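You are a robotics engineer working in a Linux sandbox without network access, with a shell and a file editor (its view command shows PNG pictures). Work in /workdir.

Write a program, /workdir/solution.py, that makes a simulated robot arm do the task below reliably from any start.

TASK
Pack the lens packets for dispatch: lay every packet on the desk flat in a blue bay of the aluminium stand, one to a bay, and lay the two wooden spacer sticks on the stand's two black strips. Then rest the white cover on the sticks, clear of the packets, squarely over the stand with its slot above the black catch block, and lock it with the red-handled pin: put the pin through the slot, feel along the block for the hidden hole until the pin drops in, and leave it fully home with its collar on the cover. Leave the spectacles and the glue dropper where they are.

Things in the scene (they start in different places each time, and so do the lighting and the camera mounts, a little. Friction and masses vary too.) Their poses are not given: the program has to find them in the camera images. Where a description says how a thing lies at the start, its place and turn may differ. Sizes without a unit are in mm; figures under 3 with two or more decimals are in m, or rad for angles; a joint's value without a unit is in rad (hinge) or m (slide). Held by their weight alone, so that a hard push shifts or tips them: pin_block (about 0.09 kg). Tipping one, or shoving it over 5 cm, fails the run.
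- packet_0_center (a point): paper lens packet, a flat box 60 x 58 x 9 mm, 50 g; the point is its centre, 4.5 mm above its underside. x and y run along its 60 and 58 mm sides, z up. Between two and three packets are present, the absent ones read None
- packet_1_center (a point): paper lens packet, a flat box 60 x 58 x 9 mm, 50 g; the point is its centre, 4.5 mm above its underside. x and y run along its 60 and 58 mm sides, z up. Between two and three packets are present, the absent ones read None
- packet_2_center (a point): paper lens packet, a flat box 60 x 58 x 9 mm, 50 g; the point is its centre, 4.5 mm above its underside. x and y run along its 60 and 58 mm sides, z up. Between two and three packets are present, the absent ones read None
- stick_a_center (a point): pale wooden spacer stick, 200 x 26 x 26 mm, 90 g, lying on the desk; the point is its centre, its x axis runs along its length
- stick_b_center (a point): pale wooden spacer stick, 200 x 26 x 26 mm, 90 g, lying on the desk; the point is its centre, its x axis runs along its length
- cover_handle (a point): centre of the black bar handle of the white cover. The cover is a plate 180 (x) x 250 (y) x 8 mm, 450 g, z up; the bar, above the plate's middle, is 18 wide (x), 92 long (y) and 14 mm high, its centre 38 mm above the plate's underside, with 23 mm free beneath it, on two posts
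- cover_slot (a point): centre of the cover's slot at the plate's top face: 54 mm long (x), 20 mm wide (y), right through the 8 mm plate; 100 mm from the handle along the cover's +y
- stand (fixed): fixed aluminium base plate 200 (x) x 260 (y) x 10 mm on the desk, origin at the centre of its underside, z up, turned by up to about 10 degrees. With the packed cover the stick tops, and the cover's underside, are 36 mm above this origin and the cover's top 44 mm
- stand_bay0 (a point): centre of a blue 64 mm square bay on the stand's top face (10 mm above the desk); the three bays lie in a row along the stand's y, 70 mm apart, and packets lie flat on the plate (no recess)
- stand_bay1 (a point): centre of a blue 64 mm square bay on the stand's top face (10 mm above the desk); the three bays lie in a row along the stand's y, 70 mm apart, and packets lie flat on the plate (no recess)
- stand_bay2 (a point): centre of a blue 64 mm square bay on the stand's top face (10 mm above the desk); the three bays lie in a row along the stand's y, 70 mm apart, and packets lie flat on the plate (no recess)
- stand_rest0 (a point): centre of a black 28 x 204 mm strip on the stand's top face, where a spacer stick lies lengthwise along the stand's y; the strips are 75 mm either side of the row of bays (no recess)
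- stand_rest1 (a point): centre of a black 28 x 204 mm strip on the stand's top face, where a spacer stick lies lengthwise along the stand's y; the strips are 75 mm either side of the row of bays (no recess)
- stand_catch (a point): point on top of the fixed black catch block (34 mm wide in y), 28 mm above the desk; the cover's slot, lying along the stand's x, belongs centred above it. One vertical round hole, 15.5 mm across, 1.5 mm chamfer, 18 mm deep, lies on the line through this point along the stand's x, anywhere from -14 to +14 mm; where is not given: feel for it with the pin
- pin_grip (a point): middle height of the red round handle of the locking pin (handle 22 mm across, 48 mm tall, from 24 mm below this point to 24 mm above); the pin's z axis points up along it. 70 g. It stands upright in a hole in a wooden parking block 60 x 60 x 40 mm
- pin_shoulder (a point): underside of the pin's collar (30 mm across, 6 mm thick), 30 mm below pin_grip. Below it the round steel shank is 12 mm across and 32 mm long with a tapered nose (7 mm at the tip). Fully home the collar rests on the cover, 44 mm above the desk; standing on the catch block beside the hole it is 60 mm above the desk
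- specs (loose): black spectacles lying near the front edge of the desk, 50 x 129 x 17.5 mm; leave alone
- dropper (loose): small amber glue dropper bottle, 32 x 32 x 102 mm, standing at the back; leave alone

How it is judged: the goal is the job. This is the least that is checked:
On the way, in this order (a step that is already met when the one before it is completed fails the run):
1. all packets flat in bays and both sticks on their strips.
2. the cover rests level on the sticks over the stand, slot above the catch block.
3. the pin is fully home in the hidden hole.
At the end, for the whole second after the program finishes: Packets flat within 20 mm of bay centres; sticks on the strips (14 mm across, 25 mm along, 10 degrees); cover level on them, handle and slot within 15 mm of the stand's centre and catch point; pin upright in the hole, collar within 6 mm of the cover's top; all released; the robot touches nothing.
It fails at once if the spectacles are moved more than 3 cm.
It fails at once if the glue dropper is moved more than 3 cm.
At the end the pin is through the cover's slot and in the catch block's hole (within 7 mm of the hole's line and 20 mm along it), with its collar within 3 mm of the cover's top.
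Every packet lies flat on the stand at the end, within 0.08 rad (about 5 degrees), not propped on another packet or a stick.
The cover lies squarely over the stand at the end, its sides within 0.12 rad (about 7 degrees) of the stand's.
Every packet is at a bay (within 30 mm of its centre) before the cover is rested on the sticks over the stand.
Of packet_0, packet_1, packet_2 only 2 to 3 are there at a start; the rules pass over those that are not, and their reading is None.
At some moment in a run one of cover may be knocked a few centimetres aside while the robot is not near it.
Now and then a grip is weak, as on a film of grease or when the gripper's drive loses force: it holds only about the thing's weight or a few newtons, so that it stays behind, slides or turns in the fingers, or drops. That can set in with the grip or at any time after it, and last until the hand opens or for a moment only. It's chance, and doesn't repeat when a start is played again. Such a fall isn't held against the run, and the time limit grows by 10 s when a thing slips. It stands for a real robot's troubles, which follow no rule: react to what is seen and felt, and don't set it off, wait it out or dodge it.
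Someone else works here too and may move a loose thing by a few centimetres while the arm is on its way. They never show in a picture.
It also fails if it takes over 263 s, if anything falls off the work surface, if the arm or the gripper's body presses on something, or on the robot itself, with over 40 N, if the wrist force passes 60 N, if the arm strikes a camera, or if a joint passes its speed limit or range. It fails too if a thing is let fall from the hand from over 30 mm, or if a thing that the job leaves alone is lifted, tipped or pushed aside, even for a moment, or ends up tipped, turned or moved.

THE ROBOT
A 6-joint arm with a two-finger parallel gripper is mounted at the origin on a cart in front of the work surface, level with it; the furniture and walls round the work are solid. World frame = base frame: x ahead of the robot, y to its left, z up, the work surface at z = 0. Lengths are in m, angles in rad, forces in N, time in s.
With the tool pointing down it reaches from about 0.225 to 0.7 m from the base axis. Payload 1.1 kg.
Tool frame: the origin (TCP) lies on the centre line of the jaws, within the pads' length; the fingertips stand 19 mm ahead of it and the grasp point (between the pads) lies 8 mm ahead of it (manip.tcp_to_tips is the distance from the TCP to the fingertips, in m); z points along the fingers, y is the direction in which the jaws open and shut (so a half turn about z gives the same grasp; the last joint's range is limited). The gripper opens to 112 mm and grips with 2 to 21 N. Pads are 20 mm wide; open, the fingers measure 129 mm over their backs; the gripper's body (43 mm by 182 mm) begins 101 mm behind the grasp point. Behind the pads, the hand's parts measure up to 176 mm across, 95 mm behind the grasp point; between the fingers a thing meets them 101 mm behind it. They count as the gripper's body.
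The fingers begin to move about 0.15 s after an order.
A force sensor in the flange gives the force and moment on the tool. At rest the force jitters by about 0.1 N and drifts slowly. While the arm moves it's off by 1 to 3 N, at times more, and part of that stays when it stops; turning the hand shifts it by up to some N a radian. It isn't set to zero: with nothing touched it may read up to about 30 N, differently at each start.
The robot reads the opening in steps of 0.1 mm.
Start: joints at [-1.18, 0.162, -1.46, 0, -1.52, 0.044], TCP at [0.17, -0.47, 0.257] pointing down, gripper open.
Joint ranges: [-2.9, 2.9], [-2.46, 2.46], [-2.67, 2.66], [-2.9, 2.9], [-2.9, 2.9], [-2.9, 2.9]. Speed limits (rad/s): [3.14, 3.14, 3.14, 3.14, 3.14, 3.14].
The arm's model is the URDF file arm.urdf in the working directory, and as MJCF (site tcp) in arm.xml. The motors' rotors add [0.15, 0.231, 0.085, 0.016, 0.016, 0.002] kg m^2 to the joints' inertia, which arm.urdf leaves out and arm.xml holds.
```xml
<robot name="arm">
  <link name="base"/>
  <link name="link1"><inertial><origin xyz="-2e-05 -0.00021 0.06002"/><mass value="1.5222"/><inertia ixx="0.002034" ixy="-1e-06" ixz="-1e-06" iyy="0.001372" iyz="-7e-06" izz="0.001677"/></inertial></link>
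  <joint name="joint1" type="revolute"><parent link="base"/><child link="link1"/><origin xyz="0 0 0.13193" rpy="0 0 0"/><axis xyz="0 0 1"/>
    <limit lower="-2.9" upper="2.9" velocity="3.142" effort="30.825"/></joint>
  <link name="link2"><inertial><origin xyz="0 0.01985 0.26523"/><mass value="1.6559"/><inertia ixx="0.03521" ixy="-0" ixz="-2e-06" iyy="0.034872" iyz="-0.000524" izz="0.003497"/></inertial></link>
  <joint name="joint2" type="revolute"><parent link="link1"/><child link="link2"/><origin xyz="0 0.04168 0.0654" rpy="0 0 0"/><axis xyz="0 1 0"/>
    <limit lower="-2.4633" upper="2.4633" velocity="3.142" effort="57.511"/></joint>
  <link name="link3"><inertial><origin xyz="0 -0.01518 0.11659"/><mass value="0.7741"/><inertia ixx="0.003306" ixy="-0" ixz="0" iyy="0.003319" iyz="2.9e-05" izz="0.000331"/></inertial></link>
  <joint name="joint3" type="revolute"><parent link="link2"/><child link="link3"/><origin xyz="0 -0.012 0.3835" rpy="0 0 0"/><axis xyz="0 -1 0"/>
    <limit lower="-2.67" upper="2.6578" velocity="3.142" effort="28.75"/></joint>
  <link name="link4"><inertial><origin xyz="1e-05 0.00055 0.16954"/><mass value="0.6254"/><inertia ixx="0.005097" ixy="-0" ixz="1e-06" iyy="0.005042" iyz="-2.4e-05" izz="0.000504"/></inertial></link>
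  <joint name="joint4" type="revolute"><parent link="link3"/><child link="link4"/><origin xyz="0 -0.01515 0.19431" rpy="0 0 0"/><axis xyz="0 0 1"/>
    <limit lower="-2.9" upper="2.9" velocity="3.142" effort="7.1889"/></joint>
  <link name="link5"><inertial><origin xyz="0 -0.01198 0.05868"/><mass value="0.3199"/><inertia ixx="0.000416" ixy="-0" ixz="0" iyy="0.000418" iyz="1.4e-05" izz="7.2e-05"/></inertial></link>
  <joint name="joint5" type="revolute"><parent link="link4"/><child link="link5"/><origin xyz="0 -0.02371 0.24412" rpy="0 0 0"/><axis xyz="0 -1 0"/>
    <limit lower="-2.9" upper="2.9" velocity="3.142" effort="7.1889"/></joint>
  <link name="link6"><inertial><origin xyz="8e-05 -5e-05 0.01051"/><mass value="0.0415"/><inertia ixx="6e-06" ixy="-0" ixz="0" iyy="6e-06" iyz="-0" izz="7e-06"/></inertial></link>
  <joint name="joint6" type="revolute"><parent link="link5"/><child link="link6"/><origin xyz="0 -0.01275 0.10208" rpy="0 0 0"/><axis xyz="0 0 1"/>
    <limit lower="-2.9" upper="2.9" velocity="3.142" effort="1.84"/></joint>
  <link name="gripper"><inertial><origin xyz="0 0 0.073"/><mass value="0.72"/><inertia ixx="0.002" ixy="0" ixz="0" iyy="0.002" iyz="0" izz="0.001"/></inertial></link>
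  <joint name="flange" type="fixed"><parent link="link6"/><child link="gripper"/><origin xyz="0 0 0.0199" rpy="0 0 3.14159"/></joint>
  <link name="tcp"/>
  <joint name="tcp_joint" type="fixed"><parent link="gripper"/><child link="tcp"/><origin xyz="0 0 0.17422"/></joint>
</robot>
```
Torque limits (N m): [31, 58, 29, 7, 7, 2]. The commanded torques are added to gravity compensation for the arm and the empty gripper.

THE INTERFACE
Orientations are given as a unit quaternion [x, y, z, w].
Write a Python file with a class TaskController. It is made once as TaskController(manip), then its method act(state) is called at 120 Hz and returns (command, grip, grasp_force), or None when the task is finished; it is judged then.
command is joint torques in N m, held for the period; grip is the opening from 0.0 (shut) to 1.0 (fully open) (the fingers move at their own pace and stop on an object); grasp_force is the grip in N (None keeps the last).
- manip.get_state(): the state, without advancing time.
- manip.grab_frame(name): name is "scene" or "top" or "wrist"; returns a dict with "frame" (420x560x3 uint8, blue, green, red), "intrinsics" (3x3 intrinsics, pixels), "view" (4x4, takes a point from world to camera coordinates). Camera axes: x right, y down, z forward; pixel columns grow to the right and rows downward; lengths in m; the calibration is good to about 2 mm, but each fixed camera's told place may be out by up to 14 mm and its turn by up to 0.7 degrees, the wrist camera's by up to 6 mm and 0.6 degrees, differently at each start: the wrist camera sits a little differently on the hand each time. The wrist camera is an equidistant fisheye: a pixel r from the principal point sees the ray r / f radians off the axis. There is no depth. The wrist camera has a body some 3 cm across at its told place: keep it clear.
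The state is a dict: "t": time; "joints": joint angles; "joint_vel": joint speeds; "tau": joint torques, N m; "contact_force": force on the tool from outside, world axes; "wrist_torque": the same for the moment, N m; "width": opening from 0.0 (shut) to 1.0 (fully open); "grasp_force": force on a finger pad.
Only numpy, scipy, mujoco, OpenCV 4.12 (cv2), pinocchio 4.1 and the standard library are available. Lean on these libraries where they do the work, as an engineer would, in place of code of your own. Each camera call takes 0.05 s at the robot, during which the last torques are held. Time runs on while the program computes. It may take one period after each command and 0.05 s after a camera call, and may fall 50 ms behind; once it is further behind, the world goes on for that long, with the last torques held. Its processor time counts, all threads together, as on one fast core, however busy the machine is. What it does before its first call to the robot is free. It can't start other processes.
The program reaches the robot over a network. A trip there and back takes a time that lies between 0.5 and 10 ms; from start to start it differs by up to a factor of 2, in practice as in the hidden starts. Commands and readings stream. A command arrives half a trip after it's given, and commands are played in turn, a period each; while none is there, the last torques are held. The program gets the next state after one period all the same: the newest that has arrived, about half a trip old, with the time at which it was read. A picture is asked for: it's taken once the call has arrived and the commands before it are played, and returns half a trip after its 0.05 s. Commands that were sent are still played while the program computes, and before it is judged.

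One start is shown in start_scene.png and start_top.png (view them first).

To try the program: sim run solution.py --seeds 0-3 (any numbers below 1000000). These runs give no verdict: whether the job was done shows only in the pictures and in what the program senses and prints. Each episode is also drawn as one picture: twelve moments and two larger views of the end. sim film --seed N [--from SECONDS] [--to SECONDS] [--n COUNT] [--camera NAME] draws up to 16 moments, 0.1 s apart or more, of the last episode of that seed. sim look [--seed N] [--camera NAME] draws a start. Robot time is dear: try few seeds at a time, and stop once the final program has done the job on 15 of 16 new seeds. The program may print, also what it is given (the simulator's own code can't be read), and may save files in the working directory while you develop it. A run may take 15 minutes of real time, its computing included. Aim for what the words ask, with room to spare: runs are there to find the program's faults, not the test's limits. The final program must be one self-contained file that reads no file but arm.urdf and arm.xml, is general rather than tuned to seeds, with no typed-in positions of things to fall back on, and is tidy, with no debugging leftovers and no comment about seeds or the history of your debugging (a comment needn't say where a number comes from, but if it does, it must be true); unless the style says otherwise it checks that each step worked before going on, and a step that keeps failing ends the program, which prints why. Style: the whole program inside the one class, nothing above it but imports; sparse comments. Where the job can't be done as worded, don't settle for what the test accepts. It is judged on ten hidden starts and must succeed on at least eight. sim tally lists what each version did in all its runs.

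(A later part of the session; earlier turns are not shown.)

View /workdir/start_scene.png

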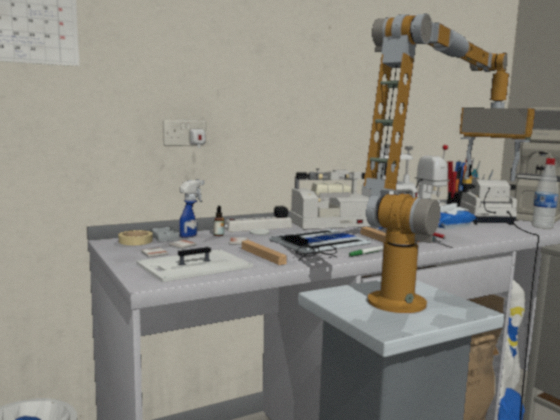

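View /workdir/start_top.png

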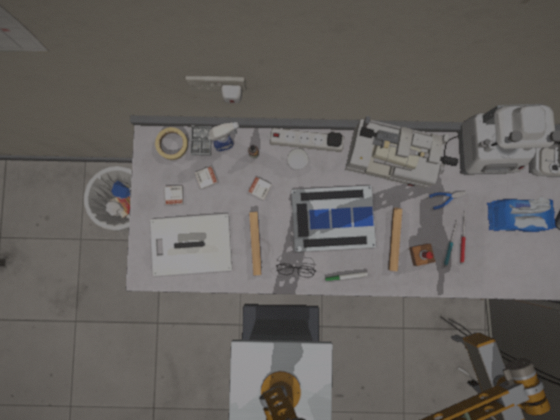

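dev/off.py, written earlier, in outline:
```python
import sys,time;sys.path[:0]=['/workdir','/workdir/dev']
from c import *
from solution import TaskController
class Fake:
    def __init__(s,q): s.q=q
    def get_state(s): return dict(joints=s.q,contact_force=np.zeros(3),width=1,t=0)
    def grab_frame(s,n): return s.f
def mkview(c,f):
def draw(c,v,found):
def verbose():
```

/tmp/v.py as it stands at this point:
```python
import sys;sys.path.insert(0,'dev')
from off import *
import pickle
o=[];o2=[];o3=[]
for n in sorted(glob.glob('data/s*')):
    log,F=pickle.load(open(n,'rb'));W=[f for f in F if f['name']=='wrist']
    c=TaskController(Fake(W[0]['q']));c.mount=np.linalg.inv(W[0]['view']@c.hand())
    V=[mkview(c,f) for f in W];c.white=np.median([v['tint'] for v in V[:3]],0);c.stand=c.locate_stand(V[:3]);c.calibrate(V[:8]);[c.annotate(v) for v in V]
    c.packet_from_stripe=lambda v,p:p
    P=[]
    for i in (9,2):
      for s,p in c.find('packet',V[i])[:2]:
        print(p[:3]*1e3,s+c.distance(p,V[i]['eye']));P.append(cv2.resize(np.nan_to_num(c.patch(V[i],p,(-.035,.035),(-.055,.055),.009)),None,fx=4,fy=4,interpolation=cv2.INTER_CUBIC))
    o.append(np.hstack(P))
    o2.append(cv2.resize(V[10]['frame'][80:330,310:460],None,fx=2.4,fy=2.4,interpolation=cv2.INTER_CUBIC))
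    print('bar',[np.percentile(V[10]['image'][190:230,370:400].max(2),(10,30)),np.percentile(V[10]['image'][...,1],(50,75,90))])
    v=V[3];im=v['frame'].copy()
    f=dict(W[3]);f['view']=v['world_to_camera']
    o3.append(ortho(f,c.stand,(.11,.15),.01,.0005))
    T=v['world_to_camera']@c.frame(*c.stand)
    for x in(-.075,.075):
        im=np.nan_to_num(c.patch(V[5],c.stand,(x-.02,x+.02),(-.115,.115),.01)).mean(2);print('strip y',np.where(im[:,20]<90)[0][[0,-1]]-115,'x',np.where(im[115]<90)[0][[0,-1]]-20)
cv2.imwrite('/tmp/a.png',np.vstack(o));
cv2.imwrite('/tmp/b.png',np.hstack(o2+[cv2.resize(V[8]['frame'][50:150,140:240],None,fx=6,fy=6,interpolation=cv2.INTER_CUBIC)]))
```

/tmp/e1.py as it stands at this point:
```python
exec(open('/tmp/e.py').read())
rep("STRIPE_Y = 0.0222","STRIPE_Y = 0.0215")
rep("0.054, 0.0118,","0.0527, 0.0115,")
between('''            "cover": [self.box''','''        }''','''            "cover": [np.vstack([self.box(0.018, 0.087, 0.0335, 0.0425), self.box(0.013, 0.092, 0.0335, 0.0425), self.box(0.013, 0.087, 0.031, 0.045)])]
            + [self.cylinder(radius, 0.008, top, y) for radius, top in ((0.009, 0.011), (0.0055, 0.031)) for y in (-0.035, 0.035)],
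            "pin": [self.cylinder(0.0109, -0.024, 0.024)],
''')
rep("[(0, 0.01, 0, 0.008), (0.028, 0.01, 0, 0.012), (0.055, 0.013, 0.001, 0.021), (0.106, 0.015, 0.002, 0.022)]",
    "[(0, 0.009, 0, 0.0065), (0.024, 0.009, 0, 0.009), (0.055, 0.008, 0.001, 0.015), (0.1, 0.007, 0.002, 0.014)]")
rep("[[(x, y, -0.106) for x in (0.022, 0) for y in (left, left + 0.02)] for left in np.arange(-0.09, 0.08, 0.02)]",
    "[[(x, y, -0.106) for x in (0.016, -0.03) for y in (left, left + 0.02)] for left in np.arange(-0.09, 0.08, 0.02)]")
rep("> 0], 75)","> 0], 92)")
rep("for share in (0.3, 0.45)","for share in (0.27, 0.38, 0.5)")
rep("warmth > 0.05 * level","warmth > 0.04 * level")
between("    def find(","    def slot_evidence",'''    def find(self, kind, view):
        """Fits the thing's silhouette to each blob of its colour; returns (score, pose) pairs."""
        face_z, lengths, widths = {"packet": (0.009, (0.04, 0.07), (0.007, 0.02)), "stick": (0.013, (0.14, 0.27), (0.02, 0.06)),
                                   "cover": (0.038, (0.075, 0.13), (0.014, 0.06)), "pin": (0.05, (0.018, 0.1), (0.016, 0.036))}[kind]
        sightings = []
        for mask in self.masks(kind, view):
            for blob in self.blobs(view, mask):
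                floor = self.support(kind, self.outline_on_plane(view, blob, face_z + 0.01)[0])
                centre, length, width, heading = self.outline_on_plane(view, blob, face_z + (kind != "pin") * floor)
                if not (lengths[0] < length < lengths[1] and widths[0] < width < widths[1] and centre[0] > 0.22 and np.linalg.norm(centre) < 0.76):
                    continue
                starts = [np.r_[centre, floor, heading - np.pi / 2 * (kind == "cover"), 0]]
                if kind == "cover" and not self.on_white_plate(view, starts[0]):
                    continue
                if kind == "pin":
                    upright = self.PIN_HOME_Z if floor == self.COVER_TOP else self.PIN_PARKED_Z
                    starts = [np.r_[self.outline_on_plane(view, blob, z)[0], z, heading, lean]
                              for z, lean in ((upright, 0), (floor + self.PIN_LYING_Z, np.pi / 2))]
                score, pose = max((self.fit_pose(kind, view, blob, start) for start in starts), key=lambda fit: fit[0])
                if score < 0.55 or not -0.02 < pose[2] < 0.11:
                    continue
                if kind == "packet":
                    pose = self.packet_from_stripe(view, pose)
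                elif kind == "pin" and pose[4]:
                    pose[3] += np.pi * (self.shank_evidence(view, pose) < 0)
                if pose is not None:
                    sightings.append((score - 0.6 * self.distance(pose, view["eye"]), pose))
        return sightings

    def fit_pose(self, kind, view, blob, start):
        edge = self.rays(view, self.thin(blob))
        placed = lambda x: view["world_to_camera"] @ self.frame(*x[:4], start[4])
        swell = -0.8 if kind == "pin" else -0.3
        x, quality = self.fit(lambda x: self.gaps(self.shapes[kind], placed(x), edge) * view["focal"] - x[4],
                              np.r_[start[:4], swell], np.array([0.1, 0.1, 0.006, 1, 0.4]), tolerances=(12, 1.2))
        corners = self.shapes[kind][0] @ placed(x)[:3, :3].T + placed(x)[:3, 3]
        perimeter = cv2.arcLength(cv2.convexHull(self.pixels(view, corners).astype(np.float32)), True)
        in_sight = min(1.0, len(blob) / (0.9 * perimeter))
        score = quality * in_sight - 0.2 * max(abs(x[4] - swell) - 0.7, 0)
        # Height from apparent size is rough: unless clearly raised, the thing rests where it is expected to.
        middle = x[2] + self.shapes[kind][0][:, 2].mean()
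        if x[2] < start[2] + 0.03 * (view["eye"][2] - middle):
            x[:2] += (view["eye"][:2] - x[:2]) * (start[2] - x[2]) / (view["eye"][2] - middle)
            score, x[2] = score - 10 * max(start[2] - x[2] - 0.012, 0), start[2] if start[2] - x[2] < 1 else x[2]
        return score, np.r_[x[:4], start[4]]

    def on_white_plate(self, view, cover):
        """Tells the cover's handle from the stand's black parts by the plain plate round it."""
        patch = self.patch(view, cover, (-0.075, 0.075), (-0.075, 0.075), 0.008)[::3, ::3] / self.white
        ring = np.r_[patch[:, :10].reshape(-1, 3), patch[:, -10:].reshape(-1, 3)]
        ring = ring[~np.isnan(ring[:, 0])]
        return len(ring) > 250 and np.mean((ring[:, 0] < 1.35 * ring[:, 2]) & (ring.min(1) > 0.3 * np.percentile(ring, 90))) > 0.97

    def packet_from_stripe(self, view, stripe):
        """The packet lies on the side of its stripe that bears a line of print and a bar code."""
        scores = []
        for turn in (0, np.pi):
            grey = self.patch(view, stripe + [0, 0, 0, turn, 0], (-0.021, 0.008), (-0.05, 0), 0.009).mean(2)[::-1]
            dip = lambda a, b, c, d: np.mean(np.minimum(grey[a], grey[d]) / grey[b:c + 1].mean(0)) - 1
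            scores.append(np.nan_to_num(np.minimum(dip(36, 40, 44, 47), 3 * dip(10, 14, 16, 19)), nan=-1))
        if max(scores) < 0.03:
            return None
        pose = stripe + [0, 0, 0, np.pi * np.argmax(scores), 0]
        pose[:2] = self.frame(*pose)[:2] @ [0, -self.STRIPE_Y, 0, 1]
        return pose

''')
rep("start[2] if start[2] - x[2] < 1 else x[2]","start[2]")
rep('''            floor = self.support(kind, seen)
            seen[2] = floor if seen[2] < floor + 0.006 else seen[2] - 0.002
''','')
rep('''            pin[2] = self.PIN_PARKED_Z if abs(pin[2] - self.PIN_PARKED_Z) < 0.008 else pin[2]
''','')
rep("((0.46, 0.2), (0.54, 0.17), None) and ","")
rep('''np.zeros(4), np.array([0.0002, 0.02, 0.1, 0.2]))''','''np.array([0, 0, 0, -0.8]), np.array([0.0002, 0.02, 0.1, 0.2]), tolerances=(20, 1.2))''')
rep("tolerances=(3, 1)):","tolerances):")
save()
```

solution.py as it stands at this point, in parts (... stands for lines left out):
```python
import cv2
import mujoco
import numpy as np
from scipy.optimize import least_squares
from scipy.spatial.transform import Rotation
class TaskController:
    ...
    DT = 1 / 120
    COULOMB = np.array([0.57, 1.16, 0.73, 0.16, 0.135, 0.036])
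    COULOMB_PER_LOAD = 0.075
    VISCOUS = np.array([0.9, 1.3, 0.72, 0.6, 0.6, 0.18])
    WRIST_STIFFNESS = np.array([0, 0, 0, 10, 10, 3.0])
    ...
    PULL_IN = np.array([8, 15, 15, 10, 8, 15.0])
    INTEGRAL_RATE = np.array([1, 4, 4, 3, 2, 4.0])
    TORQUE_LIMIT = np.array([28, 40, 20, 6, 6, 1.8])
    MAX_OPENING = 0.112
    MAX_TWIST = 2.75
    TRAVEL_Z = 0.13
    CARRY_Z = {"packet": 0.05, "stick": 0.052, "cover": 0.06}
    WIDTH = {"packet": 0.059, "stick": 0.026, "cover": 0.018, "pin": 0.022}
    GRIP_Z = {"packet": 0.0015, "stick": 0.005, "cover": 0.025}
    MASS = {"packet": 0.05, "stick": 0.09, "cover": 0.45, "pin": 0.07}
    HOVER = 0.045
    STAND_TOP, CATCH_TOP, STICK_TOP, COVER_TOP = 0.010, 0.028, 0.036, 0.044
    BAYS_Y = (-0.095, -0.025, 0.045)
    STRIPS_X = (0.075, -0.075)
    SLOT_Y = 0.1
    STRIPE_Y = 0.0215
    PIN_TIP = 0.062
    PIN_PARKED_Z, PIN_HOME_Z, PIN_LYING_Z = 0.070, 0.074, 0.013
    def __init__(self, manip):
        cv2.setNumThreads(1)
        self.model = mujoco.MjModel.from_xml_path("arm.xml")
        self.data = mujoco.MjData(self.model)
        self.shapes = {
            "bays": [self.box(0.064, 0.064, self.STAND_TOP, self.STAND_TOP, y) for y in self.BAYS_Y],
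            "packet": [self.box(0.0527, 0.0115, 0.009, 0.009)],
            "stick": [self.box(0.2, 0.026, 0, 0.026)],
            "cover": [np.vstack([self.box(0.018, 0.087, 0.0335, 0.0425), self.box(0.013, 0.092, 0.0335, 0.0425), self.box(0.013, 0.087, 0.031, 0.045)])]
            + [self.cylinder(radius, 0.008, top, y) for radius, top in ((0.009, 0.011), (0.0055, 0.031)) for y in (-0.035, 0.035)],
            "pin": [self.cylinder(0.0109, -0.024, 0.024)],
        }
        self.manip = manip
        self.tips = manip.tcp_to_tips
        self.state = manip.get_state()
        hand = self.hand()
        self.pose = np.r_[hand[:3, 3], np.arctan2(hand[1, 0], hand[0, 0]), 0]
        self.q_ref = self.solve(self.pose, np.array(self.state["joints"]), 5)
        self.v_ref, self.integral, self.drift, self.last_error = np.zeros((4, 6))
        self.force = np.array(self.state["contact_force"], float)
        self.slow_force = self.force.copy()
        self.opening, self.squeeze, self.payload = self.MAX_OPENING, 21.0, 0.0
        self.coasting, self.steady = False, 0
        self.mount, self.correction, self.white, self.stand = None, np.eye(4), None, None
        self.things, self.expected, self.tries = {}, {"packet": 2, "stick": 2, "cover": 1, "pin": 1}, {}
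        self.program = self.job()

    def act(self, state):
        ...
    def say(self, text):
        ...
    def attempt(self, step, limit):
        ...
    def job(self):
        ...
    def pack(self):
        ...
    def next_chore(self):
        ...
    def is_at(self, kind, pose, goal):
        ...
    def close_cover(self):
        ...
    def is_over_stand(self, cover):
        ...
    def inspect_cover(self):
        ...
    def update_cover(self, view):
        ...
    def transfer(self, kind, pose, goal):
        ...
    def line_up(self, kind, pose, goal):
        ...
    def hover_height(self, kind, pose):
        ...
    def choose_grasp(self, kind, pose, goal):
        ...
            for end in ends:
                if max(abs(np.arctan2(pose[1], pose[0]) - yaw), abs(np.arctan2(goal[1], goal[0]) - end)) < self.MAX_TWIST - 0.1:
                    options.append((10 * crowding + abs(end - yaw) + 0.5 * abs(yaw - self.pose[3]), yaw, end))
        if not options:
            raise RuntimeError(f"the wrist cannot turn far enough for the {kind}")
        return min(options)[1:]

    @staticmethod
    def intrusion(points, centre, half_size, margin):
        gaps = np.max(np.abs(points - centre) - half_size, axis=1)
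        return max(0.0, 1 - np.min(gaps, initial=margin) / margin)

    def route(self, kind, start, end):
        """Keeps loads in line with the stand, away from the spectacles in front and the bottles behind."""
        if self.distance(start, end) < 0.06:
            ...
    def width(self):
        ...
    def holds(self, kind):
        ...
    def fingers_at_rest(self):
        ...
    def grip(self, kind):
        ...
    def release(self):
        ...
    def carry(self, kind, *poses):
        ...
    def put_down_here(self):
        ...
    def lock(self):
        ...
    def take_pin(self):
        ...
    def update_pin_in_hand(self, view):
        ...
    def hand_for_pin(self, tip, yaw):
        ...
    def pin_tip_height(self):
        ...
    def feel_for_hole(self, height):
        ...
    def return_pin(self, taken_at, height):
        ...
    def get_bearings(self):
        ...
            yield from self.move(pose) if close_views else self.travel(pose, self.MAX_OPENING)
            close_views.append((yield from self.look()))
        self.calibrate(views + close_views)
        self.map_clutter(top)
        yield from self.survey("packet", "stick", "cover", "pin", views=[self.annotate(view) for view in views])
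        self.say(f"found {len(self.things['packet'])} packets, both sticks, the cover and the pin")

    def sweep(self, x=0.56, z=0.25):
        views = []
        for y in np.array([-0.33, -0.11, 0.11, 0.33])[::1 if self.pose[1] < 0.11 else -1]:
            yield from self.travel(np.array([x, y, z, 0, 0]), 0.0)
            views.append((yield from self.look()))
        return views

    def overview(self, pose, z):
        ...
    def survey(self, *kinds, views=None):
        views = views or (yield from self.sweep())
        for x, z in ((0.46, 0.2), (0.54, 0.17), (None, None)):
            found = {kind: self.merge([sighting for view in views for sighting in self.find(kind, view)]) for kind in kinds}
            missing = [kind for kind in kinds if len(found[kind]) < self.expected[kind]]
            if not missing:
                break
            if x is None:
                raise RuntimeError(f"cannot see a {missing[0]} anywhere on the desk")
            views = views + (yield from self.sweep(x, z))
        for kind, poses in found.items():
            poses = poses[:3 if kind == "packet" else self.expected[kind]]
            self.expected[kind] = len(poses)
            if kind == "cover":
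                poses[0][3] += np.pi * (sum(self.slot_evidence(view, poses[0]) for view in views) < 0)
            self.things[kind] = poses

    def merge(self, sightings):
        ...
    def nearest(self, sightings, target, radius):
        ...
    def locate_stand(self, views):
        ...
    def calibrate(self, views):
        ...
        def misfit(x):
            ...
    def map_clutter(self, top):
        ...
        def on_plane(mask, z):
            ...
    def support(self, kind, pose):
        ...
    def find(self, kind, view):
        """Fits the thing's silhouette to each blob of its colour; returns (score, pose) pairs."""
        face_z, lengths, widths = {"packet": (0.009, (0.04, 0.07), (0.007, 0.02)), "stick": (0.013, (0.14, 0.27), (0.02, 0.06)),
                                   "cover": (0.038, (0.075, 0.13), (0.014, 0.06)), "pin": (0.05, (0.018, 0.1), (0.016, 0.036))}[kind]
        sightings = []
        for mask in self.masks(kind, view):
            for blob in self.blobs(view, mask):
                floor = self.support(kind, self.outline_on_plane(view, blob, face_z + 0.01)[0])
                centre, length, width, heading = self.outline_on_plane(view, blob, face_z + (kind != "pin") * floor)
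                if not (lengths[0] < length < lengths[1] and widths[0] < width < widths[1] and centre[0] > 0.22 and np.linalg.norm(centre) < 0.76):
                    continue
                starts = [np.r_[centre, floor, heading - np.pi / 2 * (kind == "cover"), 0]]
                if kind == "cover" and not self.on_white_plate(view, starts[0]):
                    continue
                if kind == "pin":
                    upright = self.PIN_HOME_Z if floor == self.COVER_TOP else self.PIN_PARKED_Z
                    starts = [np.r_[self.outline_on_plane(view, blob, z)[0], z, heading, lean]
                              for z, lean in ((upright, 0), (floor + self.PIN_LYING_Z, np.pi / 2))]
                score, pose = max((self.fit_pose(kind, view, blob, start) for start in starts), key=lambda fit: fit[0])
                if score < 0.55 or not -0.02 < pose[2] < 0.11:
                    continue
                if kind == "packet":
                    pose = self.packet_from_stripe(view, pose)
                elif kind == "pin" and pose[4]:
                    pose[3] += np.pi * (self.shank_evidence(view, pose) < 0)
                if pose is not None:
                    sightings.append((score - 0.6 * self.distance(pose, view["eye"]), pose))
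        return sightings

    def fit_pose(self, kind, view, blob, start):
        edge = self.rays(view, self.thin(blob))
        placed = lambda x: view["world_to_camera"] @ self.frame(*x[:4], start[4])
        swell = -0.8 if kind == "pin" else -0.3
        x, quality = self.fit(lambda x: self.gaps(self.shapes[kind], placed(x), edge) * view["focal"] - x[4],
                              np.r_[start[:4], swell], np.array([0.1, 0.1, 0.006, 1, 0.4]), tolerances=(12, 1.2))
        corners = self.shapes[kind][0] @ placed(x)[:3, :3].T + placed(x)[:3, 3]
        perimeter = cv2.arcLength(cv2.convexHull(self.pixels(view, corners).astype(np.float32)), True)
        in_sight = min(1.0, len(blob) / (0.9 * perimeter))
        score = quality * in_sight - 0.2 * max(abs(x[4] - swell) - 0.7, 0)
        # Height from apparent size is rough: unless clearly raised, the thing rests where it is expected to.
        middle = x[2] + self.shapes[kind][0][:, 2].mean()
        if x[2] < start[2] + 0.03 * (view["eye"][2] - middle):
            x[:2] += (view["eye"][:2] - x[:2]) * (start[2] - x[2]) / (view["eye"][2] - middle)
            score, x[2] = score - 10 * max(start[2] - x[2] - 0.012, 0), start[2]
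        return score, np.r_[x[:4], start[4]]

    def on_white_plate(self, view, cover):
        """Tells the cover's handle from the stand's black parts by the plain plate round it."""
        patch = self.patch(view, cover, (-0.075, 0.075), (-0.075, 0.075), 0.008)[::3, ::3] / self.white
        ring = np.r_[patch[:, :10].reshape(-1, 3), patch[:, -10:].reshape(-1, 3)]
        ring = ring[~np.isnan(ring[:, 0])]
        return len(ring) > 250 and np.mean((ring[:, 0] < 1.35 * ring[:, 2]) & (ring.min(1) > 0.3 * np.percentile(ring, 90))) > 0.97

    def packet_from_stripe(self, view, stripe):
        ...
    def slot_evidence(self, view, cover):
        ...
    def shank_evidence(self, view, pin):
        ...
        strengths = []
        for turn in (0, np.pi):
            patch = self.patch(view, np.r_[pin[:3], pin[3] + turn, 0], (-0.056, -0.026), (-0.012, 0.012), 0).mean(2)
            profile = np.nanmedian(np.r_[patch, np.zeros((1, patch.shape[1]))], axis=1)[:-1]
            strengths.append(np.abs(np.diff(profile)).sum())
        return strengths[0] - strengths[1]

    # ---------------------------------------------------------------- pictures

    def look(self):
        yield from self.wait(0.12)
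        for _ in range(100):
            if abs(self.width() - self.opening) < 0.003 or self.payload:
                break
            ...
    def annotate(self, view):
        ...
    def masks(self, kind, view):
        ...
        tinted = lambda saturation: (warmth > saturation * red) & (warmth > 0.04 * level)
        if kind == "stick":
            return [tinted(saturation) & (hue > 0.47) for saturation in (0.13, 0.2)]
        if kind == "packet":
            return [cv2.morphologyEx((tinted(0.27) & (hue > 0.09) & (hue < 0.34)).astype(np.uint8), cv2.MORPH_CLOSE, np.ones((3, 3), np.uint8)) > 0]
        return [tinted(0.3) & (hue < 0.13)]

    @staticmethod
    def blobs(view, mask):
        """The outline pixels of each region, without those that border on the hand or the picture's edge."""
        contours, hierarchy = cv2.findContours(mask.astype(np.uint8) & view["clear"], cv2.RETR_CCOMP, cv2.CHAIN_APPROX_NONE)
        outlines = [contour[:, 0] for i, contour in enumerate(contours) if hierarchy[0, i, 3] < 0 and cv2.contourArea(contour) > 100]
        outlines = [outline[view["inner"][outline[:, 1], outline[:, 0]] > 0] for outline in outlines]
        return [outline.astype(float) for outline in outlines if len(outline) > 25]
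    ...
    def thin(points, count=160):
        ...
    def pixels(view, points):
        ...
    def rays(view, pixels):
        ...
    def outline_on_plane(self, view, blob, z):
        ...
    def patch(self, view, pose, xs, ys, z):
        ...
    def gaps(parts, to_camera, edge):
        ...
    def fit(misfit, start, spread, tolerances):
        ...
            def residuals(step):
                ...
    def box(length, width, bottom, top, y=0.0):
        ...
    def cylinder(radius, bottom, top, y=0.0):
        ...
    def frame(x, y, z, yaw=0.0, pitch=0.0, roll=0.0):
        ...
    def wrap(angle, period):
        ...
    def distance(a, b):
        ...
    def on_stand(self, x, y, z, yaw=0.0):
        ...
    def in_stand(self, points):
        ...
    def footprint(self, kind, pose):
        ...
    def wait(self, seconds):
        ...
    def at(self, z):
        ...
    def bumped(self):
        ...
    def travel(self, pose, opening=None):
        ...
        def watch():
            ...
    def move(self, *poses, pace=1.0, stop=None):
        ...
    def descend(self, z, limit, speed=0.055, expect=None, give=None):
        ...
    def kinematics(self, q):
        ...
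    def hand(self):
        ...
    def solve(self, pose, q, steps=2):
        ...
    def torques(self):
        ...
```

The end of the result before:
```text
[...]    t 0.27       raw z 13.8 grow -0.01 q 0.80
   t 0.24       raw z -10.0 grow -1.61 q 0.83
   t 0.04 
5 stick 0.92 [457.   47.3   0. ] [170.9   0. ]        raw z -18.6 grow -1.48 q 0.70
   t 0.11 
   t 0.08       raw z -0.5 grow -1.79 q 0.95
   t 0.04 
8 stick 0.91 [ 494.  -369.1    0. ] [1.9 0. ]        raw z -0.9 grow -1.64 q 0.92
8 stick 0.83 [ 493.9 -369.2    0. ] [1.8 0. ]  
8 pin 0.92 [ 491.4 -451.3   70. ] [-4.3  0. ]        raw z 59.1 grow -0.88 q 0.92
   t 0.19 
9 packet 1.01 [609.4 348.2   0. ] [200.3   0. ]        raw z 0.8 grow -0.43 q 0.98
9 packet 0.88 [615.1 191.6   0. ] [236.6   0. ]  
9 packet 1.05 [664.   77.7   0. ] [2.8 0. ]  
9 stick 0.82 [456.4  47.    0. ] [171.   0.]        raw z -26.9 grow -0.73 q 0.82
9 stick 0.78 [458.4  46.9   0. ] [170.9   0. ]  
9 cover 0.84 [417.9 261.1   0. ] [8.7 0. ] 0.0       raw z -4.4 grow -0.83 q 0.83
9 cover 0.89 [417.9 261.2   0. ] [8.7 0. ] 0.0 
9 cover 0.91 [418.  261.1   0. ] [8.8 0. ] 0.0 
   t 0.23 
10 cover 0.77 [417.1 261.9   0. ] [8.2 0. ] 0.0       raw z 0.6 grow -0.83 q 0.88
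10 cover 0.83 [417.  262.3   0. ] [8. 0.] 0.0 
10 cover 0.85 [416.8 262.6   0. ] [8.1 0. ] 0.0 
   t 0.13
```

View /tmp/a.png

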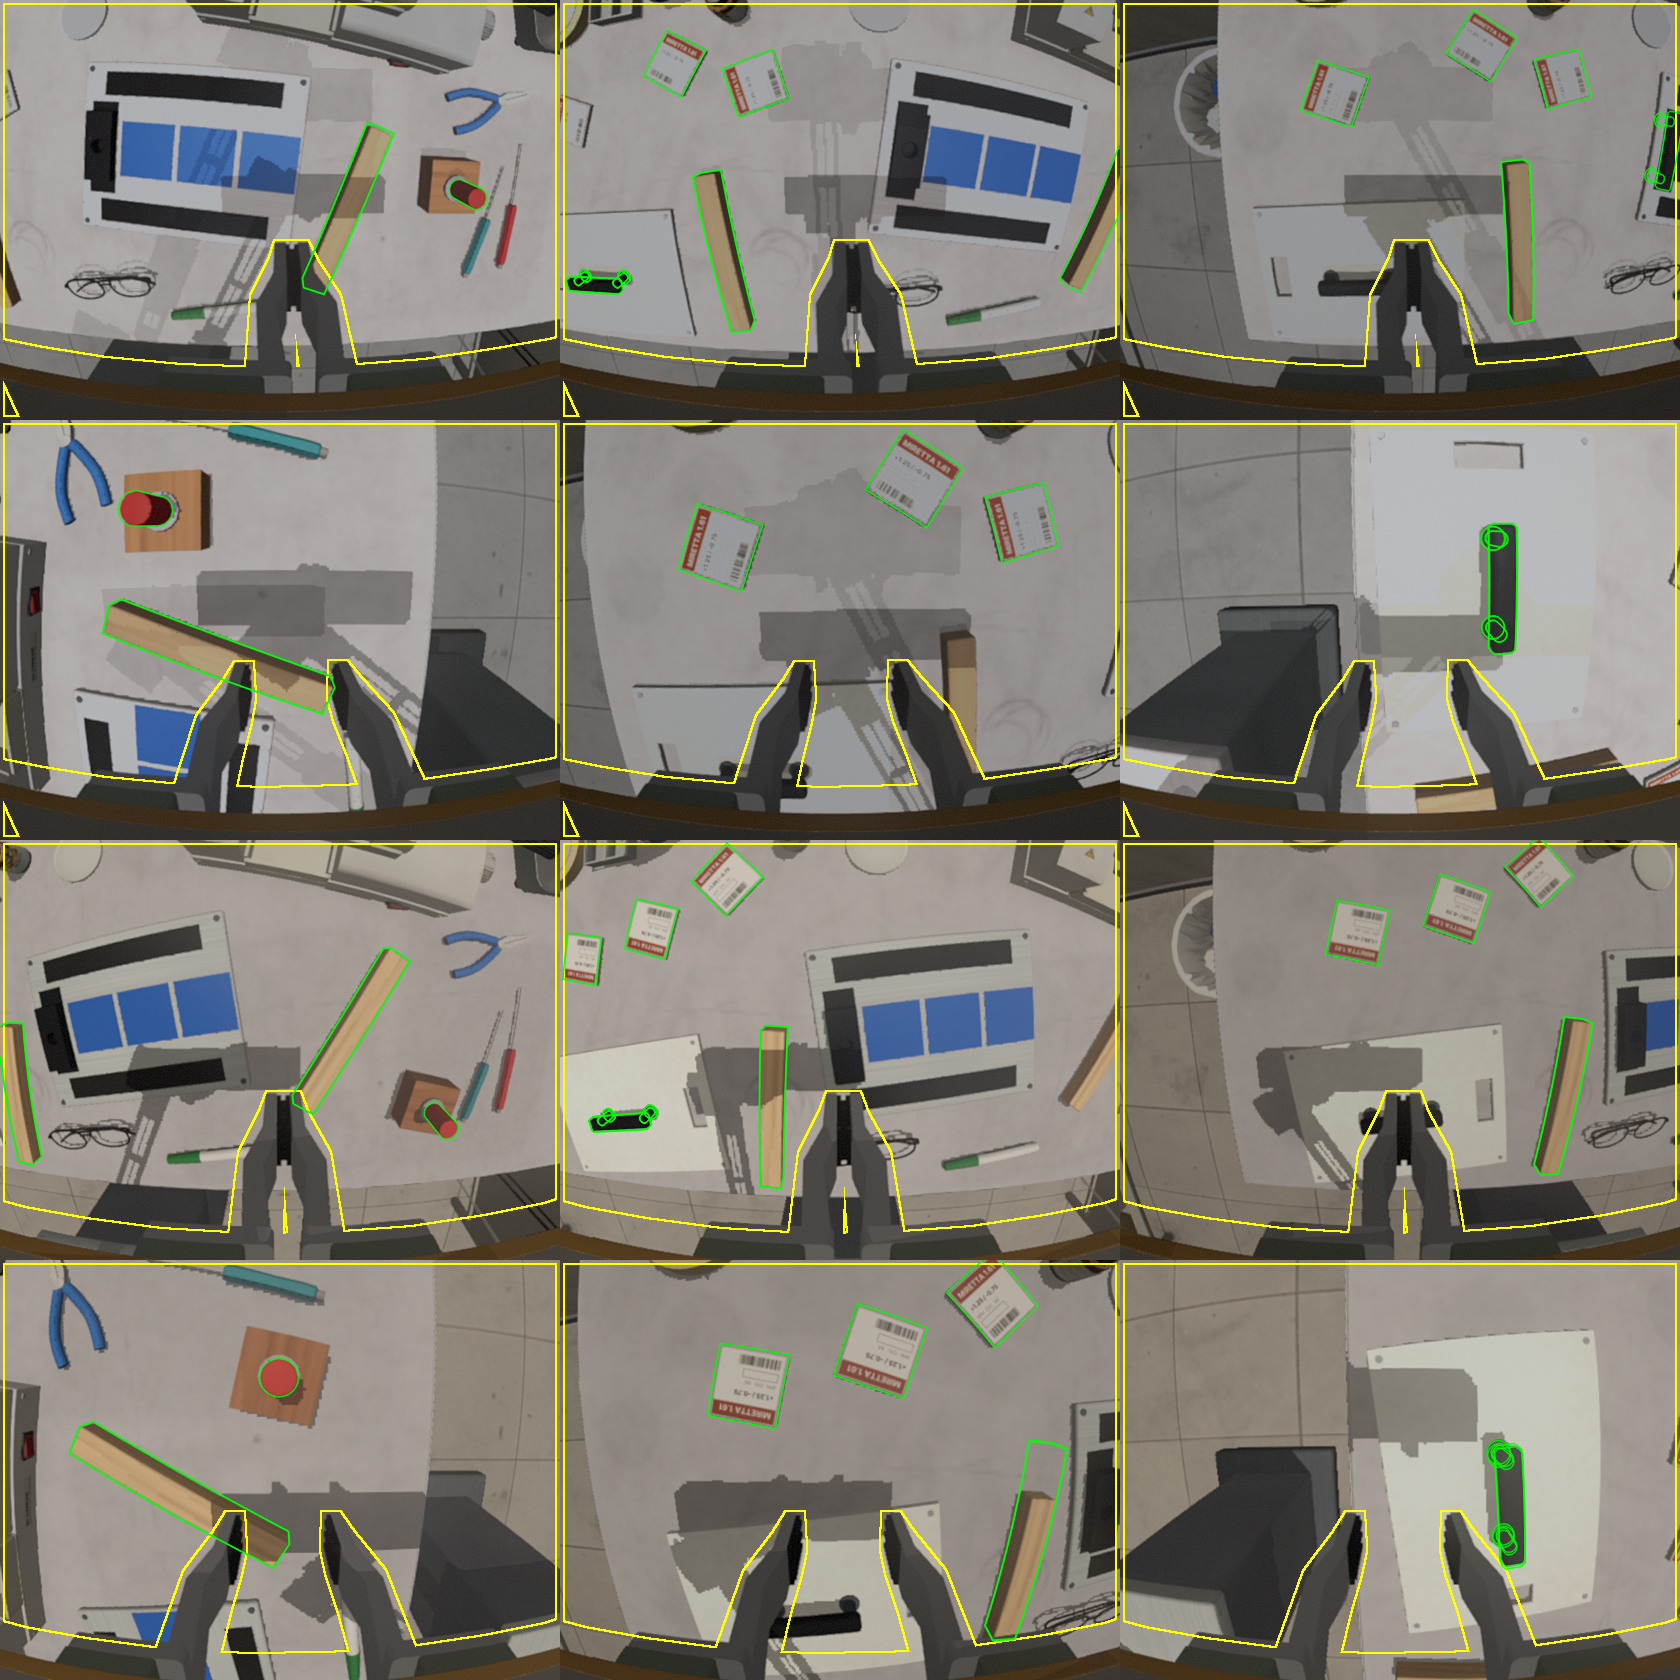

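```bash
cd /workdir; cat > /tmp/e1.py <<'EOF'
exec(open('/tmp/e.py').read())
rep('"stick": [self.box(0.2, 0.026, 0, 0.026)],','"stick": [self.bevelled(0.2, 0.026, 0, 0.026, 0.0015)],')
rep("np.vstack([self.box(0.018, 0.087, 0.0335, 0.0425), self.box(0.013, 0.092, 0.0335, 0.0425), self.box(0.013, 0.087, 0.031, 0.045)])","self.bevelled(0.018, 0.092, 0.031, 0.045, 0.0025)")
rep('''    @staticmethod
    def cylinder''','''    def bevelled(self, length, width, bottom, top, bevel):
        return np.vstack([self.box(length - 2 * x, width - 2 * y, bottom + z, top - z) for x, y, z in bevel * (1 - np.eye(3))])

    @staticmethod
    def cylinder''')
rep('''                if kind == "pin":
                    upright''','''                if kind == "stick" and length < 0.195:
                    starts = [starts[0] + end * (0.2 - length) / 2 * np.r_[np.cos(heading), np.sin(heading), 0, 0, 0] for end in (-1, 1)]
                if kind == "pin":
                    upright''')
rep("return len(ring) > 250 and","return len(ring) > 550 and")
rep("swell = -0.8 if kind == \"pin\" else -0.3","swell = -0.9 if kind == \"pin\" else -0.5")
rep("def sweep(self, x=0.56","def sweep(self, x=0.57")
save()
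EOF
python /tmp/e1.py
cat > dev/tail.py <<'EOF'

import pickle, time
_Base = TaskController
class TaskController(_Base):
    def __init__(s, manip):
        s.rec=[]; s.log=[]; s.notes=[]; s.topf=None
        super().__init__(manip)
    def say(s,t): super().say(t); s.notes.append((s.state['t'],t))
    def look(s):
        v = yield from super().look()
        s.rec.append(dict(frame=v['frame'],view=v['view'],intrinsics=v['intrinsics'],w=v['width']/.112,t=s.state['t'],pose=s.pose.copy(),name='wrist',q=np.array(s.state['joints'])))
        return v
    def map_clutter(s,top): s.topf=dict(top); super().map_clutter(top)
    def descend(s,z,*a,**k):
        r = yield from super().descend(z,*a,**k)
        s.notes.append((s.state['t'],'  descend to %.1f: %s at %.1f, xy err %s'%(z*1e3,r,s.hand()[2,3]*1e3,((s.hand()[:2,3]-s.pose[:2])*1e3).round(1)))); return r
    def grip(s,kind):
        r = yield from super().grip(kind)
        s.notes.append((s.state['t'],'  grip %.1f mm %.1f N'%(s.width()*1e3,s.state['grasp_force']))); return r
    def update_pin_in_hand(s,v):
        r=super().update_pin_in_hand(v); d=np.linalg.inv(s.pin_as_taken)@s.pin_in_hand
        s.notes.append((s.state['t'],'  in hand %s slide %.1f turn %.3f tip %.1f'%(r,d[2,3]*1e3,d[0,2],s.pin_tip_height()*1e3))); return r
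    def update_cover(s,v):
        r=super().update_cover(v); c=s.things['cover'][0]
        s.notes.append((s.state['t'],'  cover %s %s z %.1f yaw %.3f'%(r,(s.in_stand(c)*1e3).round(1),c[2]*1e3,s.wrap(c[3]-s.stand[3],2*np.pi)))); return r
    def survey(s,*k,**kw):
        yield from super().survey(*k,**kw)
        s.notes.append((s.state['t'],'  survey '+' '.join('%s%s'%(n[:2],np.r_[s.in_stand(p)*1e3,p[2]*1e3,np.degrees(s.wrap(p[3]-s.stand[3],2*np.pi)),np.degrees(p[4])].round().astype(int).tolist()) for n in k for p in s.things[n])))
    def act(s,st):
        try: r=super().act(st)
        except Exception:
            import traceback; print(traceback.format_exc()); r=None
        s.log.append(np.r_[st['t'],st['joints'],st['joint_vel'],s.q_ref,s.pose,st['contact_force'],st['width']*112,st['grasp_force']])
        if r is None:
            n='data/r%.2f.pkl'%time.time(); print(n)
            pickle.dump(dict(log=s.log,F=s.rec,notes=s.notes,top=s.topf,mount=s.mount,correction=s.correction,white=s.white,stand=s.stand),open(n,'wb'))
        return r
EOF
cat > dev/go.sh <<'EOF'
cd /workdir; cat solution.py dev/tail.py $2 > dev/traced.py; sim run dev/traced.py --seeds $1
EOF
cat > dev/notes.py <<'EOF'
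import sys,pickle,glob
for n in sys.argv[1:] or sorted(glob.glob('data/r*'))[-1:]:
    print(n)
    for t,x in pickle.load(open(n,'rb'))['notes']: print('%.1f'%t,x)
EOF
sh dev/go.sh 1; python dev/notes.py
```

```text
seed 1: ran (14.09 s, 0.98 s of it while the program computed)
  peaks (forces smoothed over 0.04 s; joint_speed as a share of its limit): {'wrist_N': 1.4, 'joint_speed': 0.68}
  printed:
    /workdir/dev/traced.py:658: RuntimeWarning: All-NaN slice encountered
      profile = np.nanmedian(np.r_[patch, np.zeros((1, patch.shape[1]))], axis=1)[:-1]
    [ 12.0 s] found 3 packets, both sticks, the cover and the pin
    Traceback (most recent call last):
      File "/workdir/dev/traced.py", line 974, in act
        try: r=super().act(st)
               ~~~~~~~~~~~^^^^
      File "/workdir/dev/traced.py", line 76, in act
        next(self.program)
        ~~~~^^^^^^^^^^^^^^
      File "/workdir/dev/traced.py", line 97, in job
        yield from self.pack()
      File "/workdir/dev/traced.py", line 106, in pack
        while chore := self.next_chore():
                       ~~~~~~~~~~~~~~~^^
      File "/workdir/dev/traced.py", line 133, in next_chore
        chores.append((-across_bays, kind, self.distance(pose, self.stand), index, goal))
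                       ^^^^^^^^^^^^
    TypeError: The numpy boolean negative, the `-` operator, is not supported, use the `~` operator or the logical_not function instead.
    
    data/r1799217877.35.pkl
seed 1 drawn, picture: /workdir/pics/film_5_1.png
1 run
data/r1799217877.35.pkl
12.0   survey pa[148, 412, 0, 70, 0] pa[160, 304, 0, 64, 0] pa[195, 203, 0, -53, 0] st[-76, 196, 0, 168, 0] st[-51, -247, 0, 142, 0] co[-61, 393, 0, 0, 0] pi[-148, -331, 70, 24, 0]
12.0 found 3 packets, both sticks, the cover and the pin
```

```bash
cd /workdir; cat >> dev/off.py <<'EOF'
def load(n=None):
    D=pickle.load(open(n or sorted(glob.glob('data/r*'))[-1],'rb'))
    c=TaskController(Fake(D['F'][0]['q']))
    for k in('mount','correction','white','stand'): setattr(c,k,D[k])
    return c,[dict(mkview(c,f),t=f['t']) for f in D['F']],D
def sheet(c,V,name='/tmp/a.png',kinds=('packet','stick','cover','pin'),cols=3):
    ims=[]
    for v in V:
        im=draw(c,v,[(k,p) for k in kinds for p in c.merge(c.find(k,v))]);cv2.putText(im,'%.1f'%v['t'],(8,25),0,.7,(0,0,255),2);ims.append(im)
    while len(ims)%cols: ims.append(ims[0]*0)
    cv2.imwrite(name,np.vstack([np.hstack(ims[i:i+cols]) for i in range(0,len(ims),cols)]))
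EOF
cat > /tmp/v.py <<'EOF'
import sys;sys.path.insert(0,'dev')
from off import *
c,V,D=load()
p=c.merge([s for v in V[:4] for s in c.find('cover',v)])[0];print(p,[c.slot_evidence(v,p) for v in V[:4]])
sheet(c,V[:6])
EOF
python /tmp/v.py
```

View /tmp/a.png

```text
[0.4212 0.2782 0.     0.1292 0.    ] [0.0, 0.0, 0.0, 0.0]
/workdir/solution.py:658: RuntimeWarning: All-NaN slice encountered
  profile = np.nanmedian(np.r_[patch, np.zeros((1, patch.shape[1]))], axis=1)[:-1]
```

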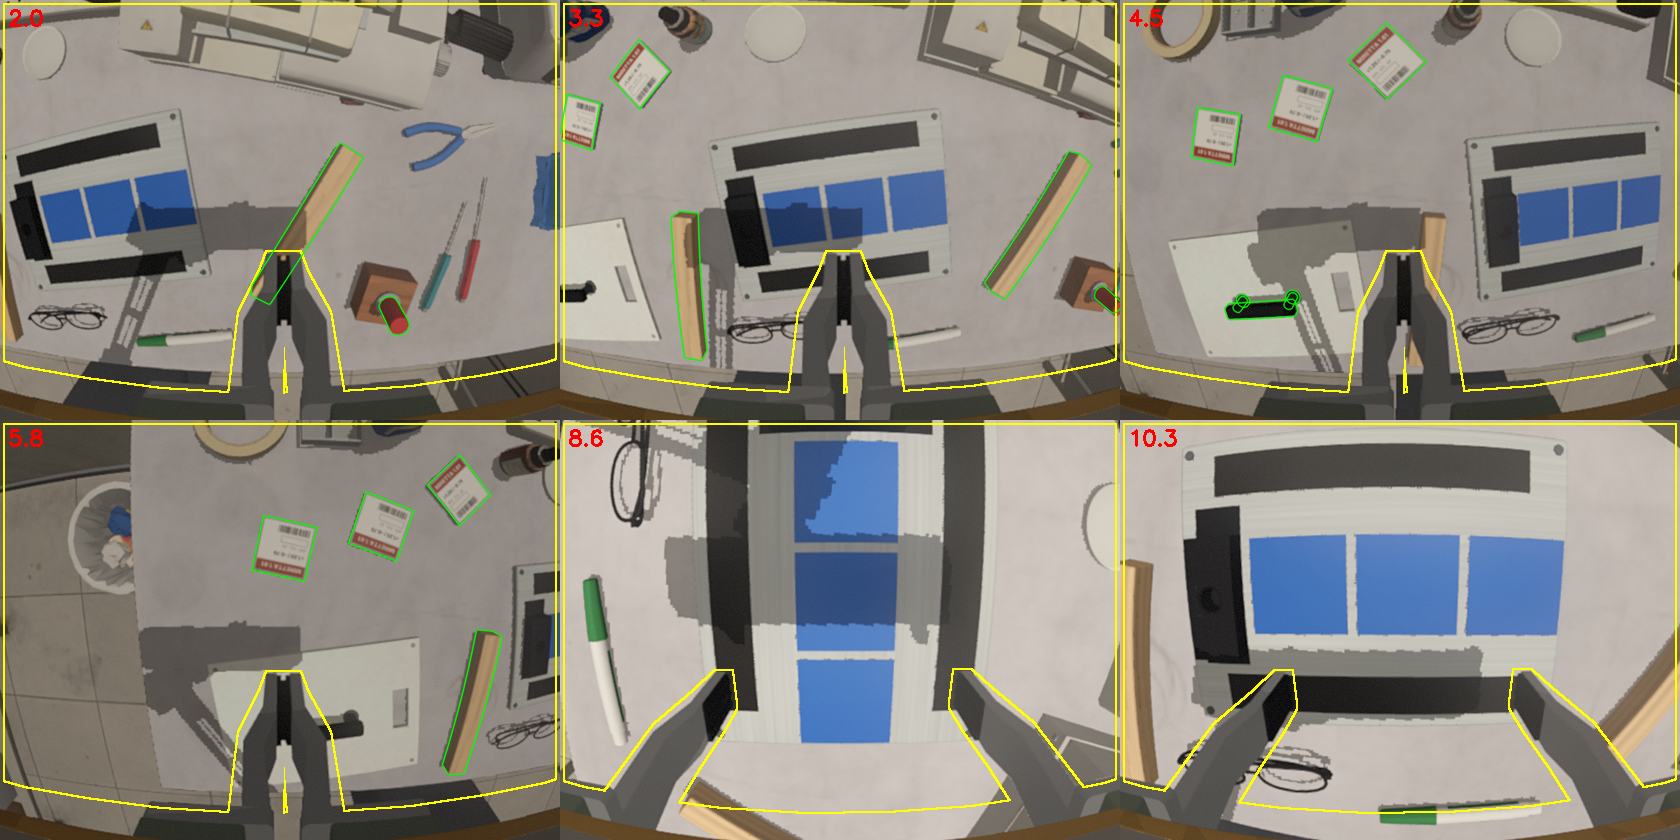

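```bash
cd /workdir; cat > /tmp/e1.py <<'EOF'
exec(open('/tmp/e.py').read())
rep("(-across_bays, kind,","(not across_bays, kind,")
rep("def sweep(self, x=0.57","def sweep(self, x=0.56")
rep('''                poses[0][3] += np.pi * (sum(self.slot_evidence(view, poses[0]) for view in views) < 0)
''','''                if abs(self.slot_evidence(views, poses[0])) < 0.8:
                    yield from self.travel(self.overview(poses[0], 0.18))
                    views = views + [(yield from self.look())]
                poses[0][3] += np.pi * (self.slot_evidence(views, poses[0]) < 0)
''')
between("    def slot_evidence","    # ---------------------------------------------------------------- pictures",'''    def slot_evidence(self, views, cover):
        """Positive if a slot's four edges show more clearly at the cover's +y end than at the other."""
        ends = []
        for y in (self.SLOT_Y, -self.SLOT_Y):
            strengths = []
            for view in views:
                patch = np.log(self.patch(view, cover, (-0.036, 0.036), (y - 0.018, y + 0.018), 0.008) + 5)
                if not np.isnan(patch).any():
                    along = np.linalg.norm(np.median(patch[2:, 14:58] - patch[:-2, 14:58], axis=1), axis=1)
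                    across = np.linalg.norm(np.median(patch[11:25, 2:] - patch[11:25, :-2], axis=0), axis=1)
                    edges = along[2:13].max(), along[22:33].max(), across[3:14].max(), across[57:68].max()
                    strengths.append(np.mean(np.log(np.array(edges) + 0.02)))
            if not strengths:
                return 0.0
            ends.append(np.mean(strengths))
        return ends[0] - ends[1]

    def shank_evidence(self, view, pin):
        """Positive if the collar and shank of a lying pin show at the end opposite its heading."""
        strengths = []
        for turn in (0, np.pi):
            patch = self.patch(view, np.r_[pin[:3], pin[3] + turn, 0], (-0.056, -0.026), (-0.012, 0.012), 0).mean(2)
            strengths.append(np.abs(np.median(np.nan_to_num(np.diff(patch, axis=0)), axis=1)).sum())
        return strengths[0] - strengths[1]

''')
save()
EOF
python /tmp/e1.py; sed -i 's/c.slot_evidence(v,p)/c.slot_evidence([v],p)/' dev/off.py; sh dev/go.sh 1; python dev/notes.py
```

```text
seed 1: ran (99.88 s, 2.76 s of it while the program computed)
  peaks (forces smoothed over 0.04 s; joint_speed as a share of its limit): {'wrist_N': 1.7, 'joint_speed': 0.68}; upsets: ['cover knocked at 37.3 s']
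  printed:
    [ 11.7 s] found 3 packets, both sticks, the cover and the pin
    [ 11.7 s] moving a packet
    [ 14.6 s] the packet is not where it was
    [ 20.7 s] moving a packet
    [ 24.2 s] the packet is not where it was
    [ 30.3 s] moving a packet
    [ 33.8 s] the packet is not where it was
    [ 39.9 s] moving a packet
    [ 43.5 s] the packet is not where it was
    [ 49.6 s] moving a packet
    [ 53.0 s] the packet is not where it was
    [ 59.1 s] moving a packet
    [ 62.7 s] the packet is not where it was
    [ 68.8 s] moving a packet
    [ 72.4 s] the packet is not where it was
    [ 78.5 s] moving a packet
    [ 82.0 s] the packet is not where it was
    [ 88.1 s] moving a packet
    [ 91.6 s] the packet is not where it was
    [ 97.7 s] giving up: could not lay the packets in 9 tries
    data/r1799218061.57.pkl
seed 1 drawn, picture: /workdir/pics/film_6_1.png
1 run
data/r1799218061.57.pkl
11.7   survey pa[148, 412, 0, 70, 0] pa[160, 303, 0, 64, 0] pa[195, 203, 0, -53, 0] st[-76, 196, 0, 168, 0] st[-51, -247, 0, 142, 0] co[-61, 393, 0, 180, 0] pi[-148, -331, 70, 39, 0]
11.7 found 3 packets, both sticks, the cover and the pin
11.7 moving a packet
14.6 the packet is not where it was
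20.7   survey pa[148, 412, 0, 70, 0] pa[160, 303, 0, 64, 0] pa[195, 203, 0, -53, 0] st[-76, 196, 0, 168, 0] st[-51, -247, 0, 142, 0]
20.7 moving a packet
24.2 the packet is not where it was
30.3   survey pa[148, 412, 0, 70, 0] pa[160, 303, 0, 64, 0] pa[195, 203, 0, -54, 0] st[-76, 196, 0, 168, 0] st[-51, -247, 0, 142, 0]
30.3 moving a packet
33.8 the packet is not where it was
39.9   survey pa[148, 412, 0, 70, 0] pa[160, 303, 0, 64, 0] pa[195, 203, 0, -54, 0] st[-76, 196, 0, 168, 0] st[-51, -247, 0, 142, 0]
39.9 moving a packet
43.5 the packet is not where it was
49.6   survey pa[148, 412, 0, 70, 0] pa[160, 303, 0, 64, 0] pa[195, 203, 0, -53, 0] st[-76, 196, 0, 168, 0] st[-51, -247, 0, 142, 0]
49.6 moving a packet
53.0 the packet is not where it was
59.1   survey pa[148, 412, 0, 70, 0] pa[160, 304, 0, 64, 0] pa[195, 203, 0, -54, 0] st[-76, 196, 0, 168, 0] st[-51, -247, 0, 142, 0]
59.1 moving a packet
62.7 the packet is not where it was
68.8   survey pa[148, 412, 0, 70, 0] pa[160, 303, 0, 64, 0] pa[195, 203, 0, -53, 0] st[-76, 196, 0, 168, 0] st[-51, -247, 0, 142, 0]
68.8 moving a packet
72.4 the packet is not where it was
78.5   survey pa[148, 412, 0, 70, 0] pa[160, 304, 0, 64, 0] pa[195, 203, 0, -54, 0] st[-76, 196, 0, 168, 0] st[-51, -247, 0, 142, 0]
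78.5 moving a packet
82.0 the packet is not where it was
88.1   survey pa[148, 412, 0, 70, 0] pa[160, 303, 0, 64, 0] pa[195, 203, 0, -53, 0] st[-76, 196, 0, 168, 0] st[-51, -247, 0, 142, 0]
88.1 moving a packet
91.6 the packet is not where it was
97.7   survey pa[148, 412, 0, 70, 0] pa[160, 303, 0, 64, 0] pa[195, 203, 0, -53, 0] st[-76, 196, 0, 168, 0] st[-51, -247, 0, 142, 0]
97.7 giving up: could not lay the packets in 9 tries
```

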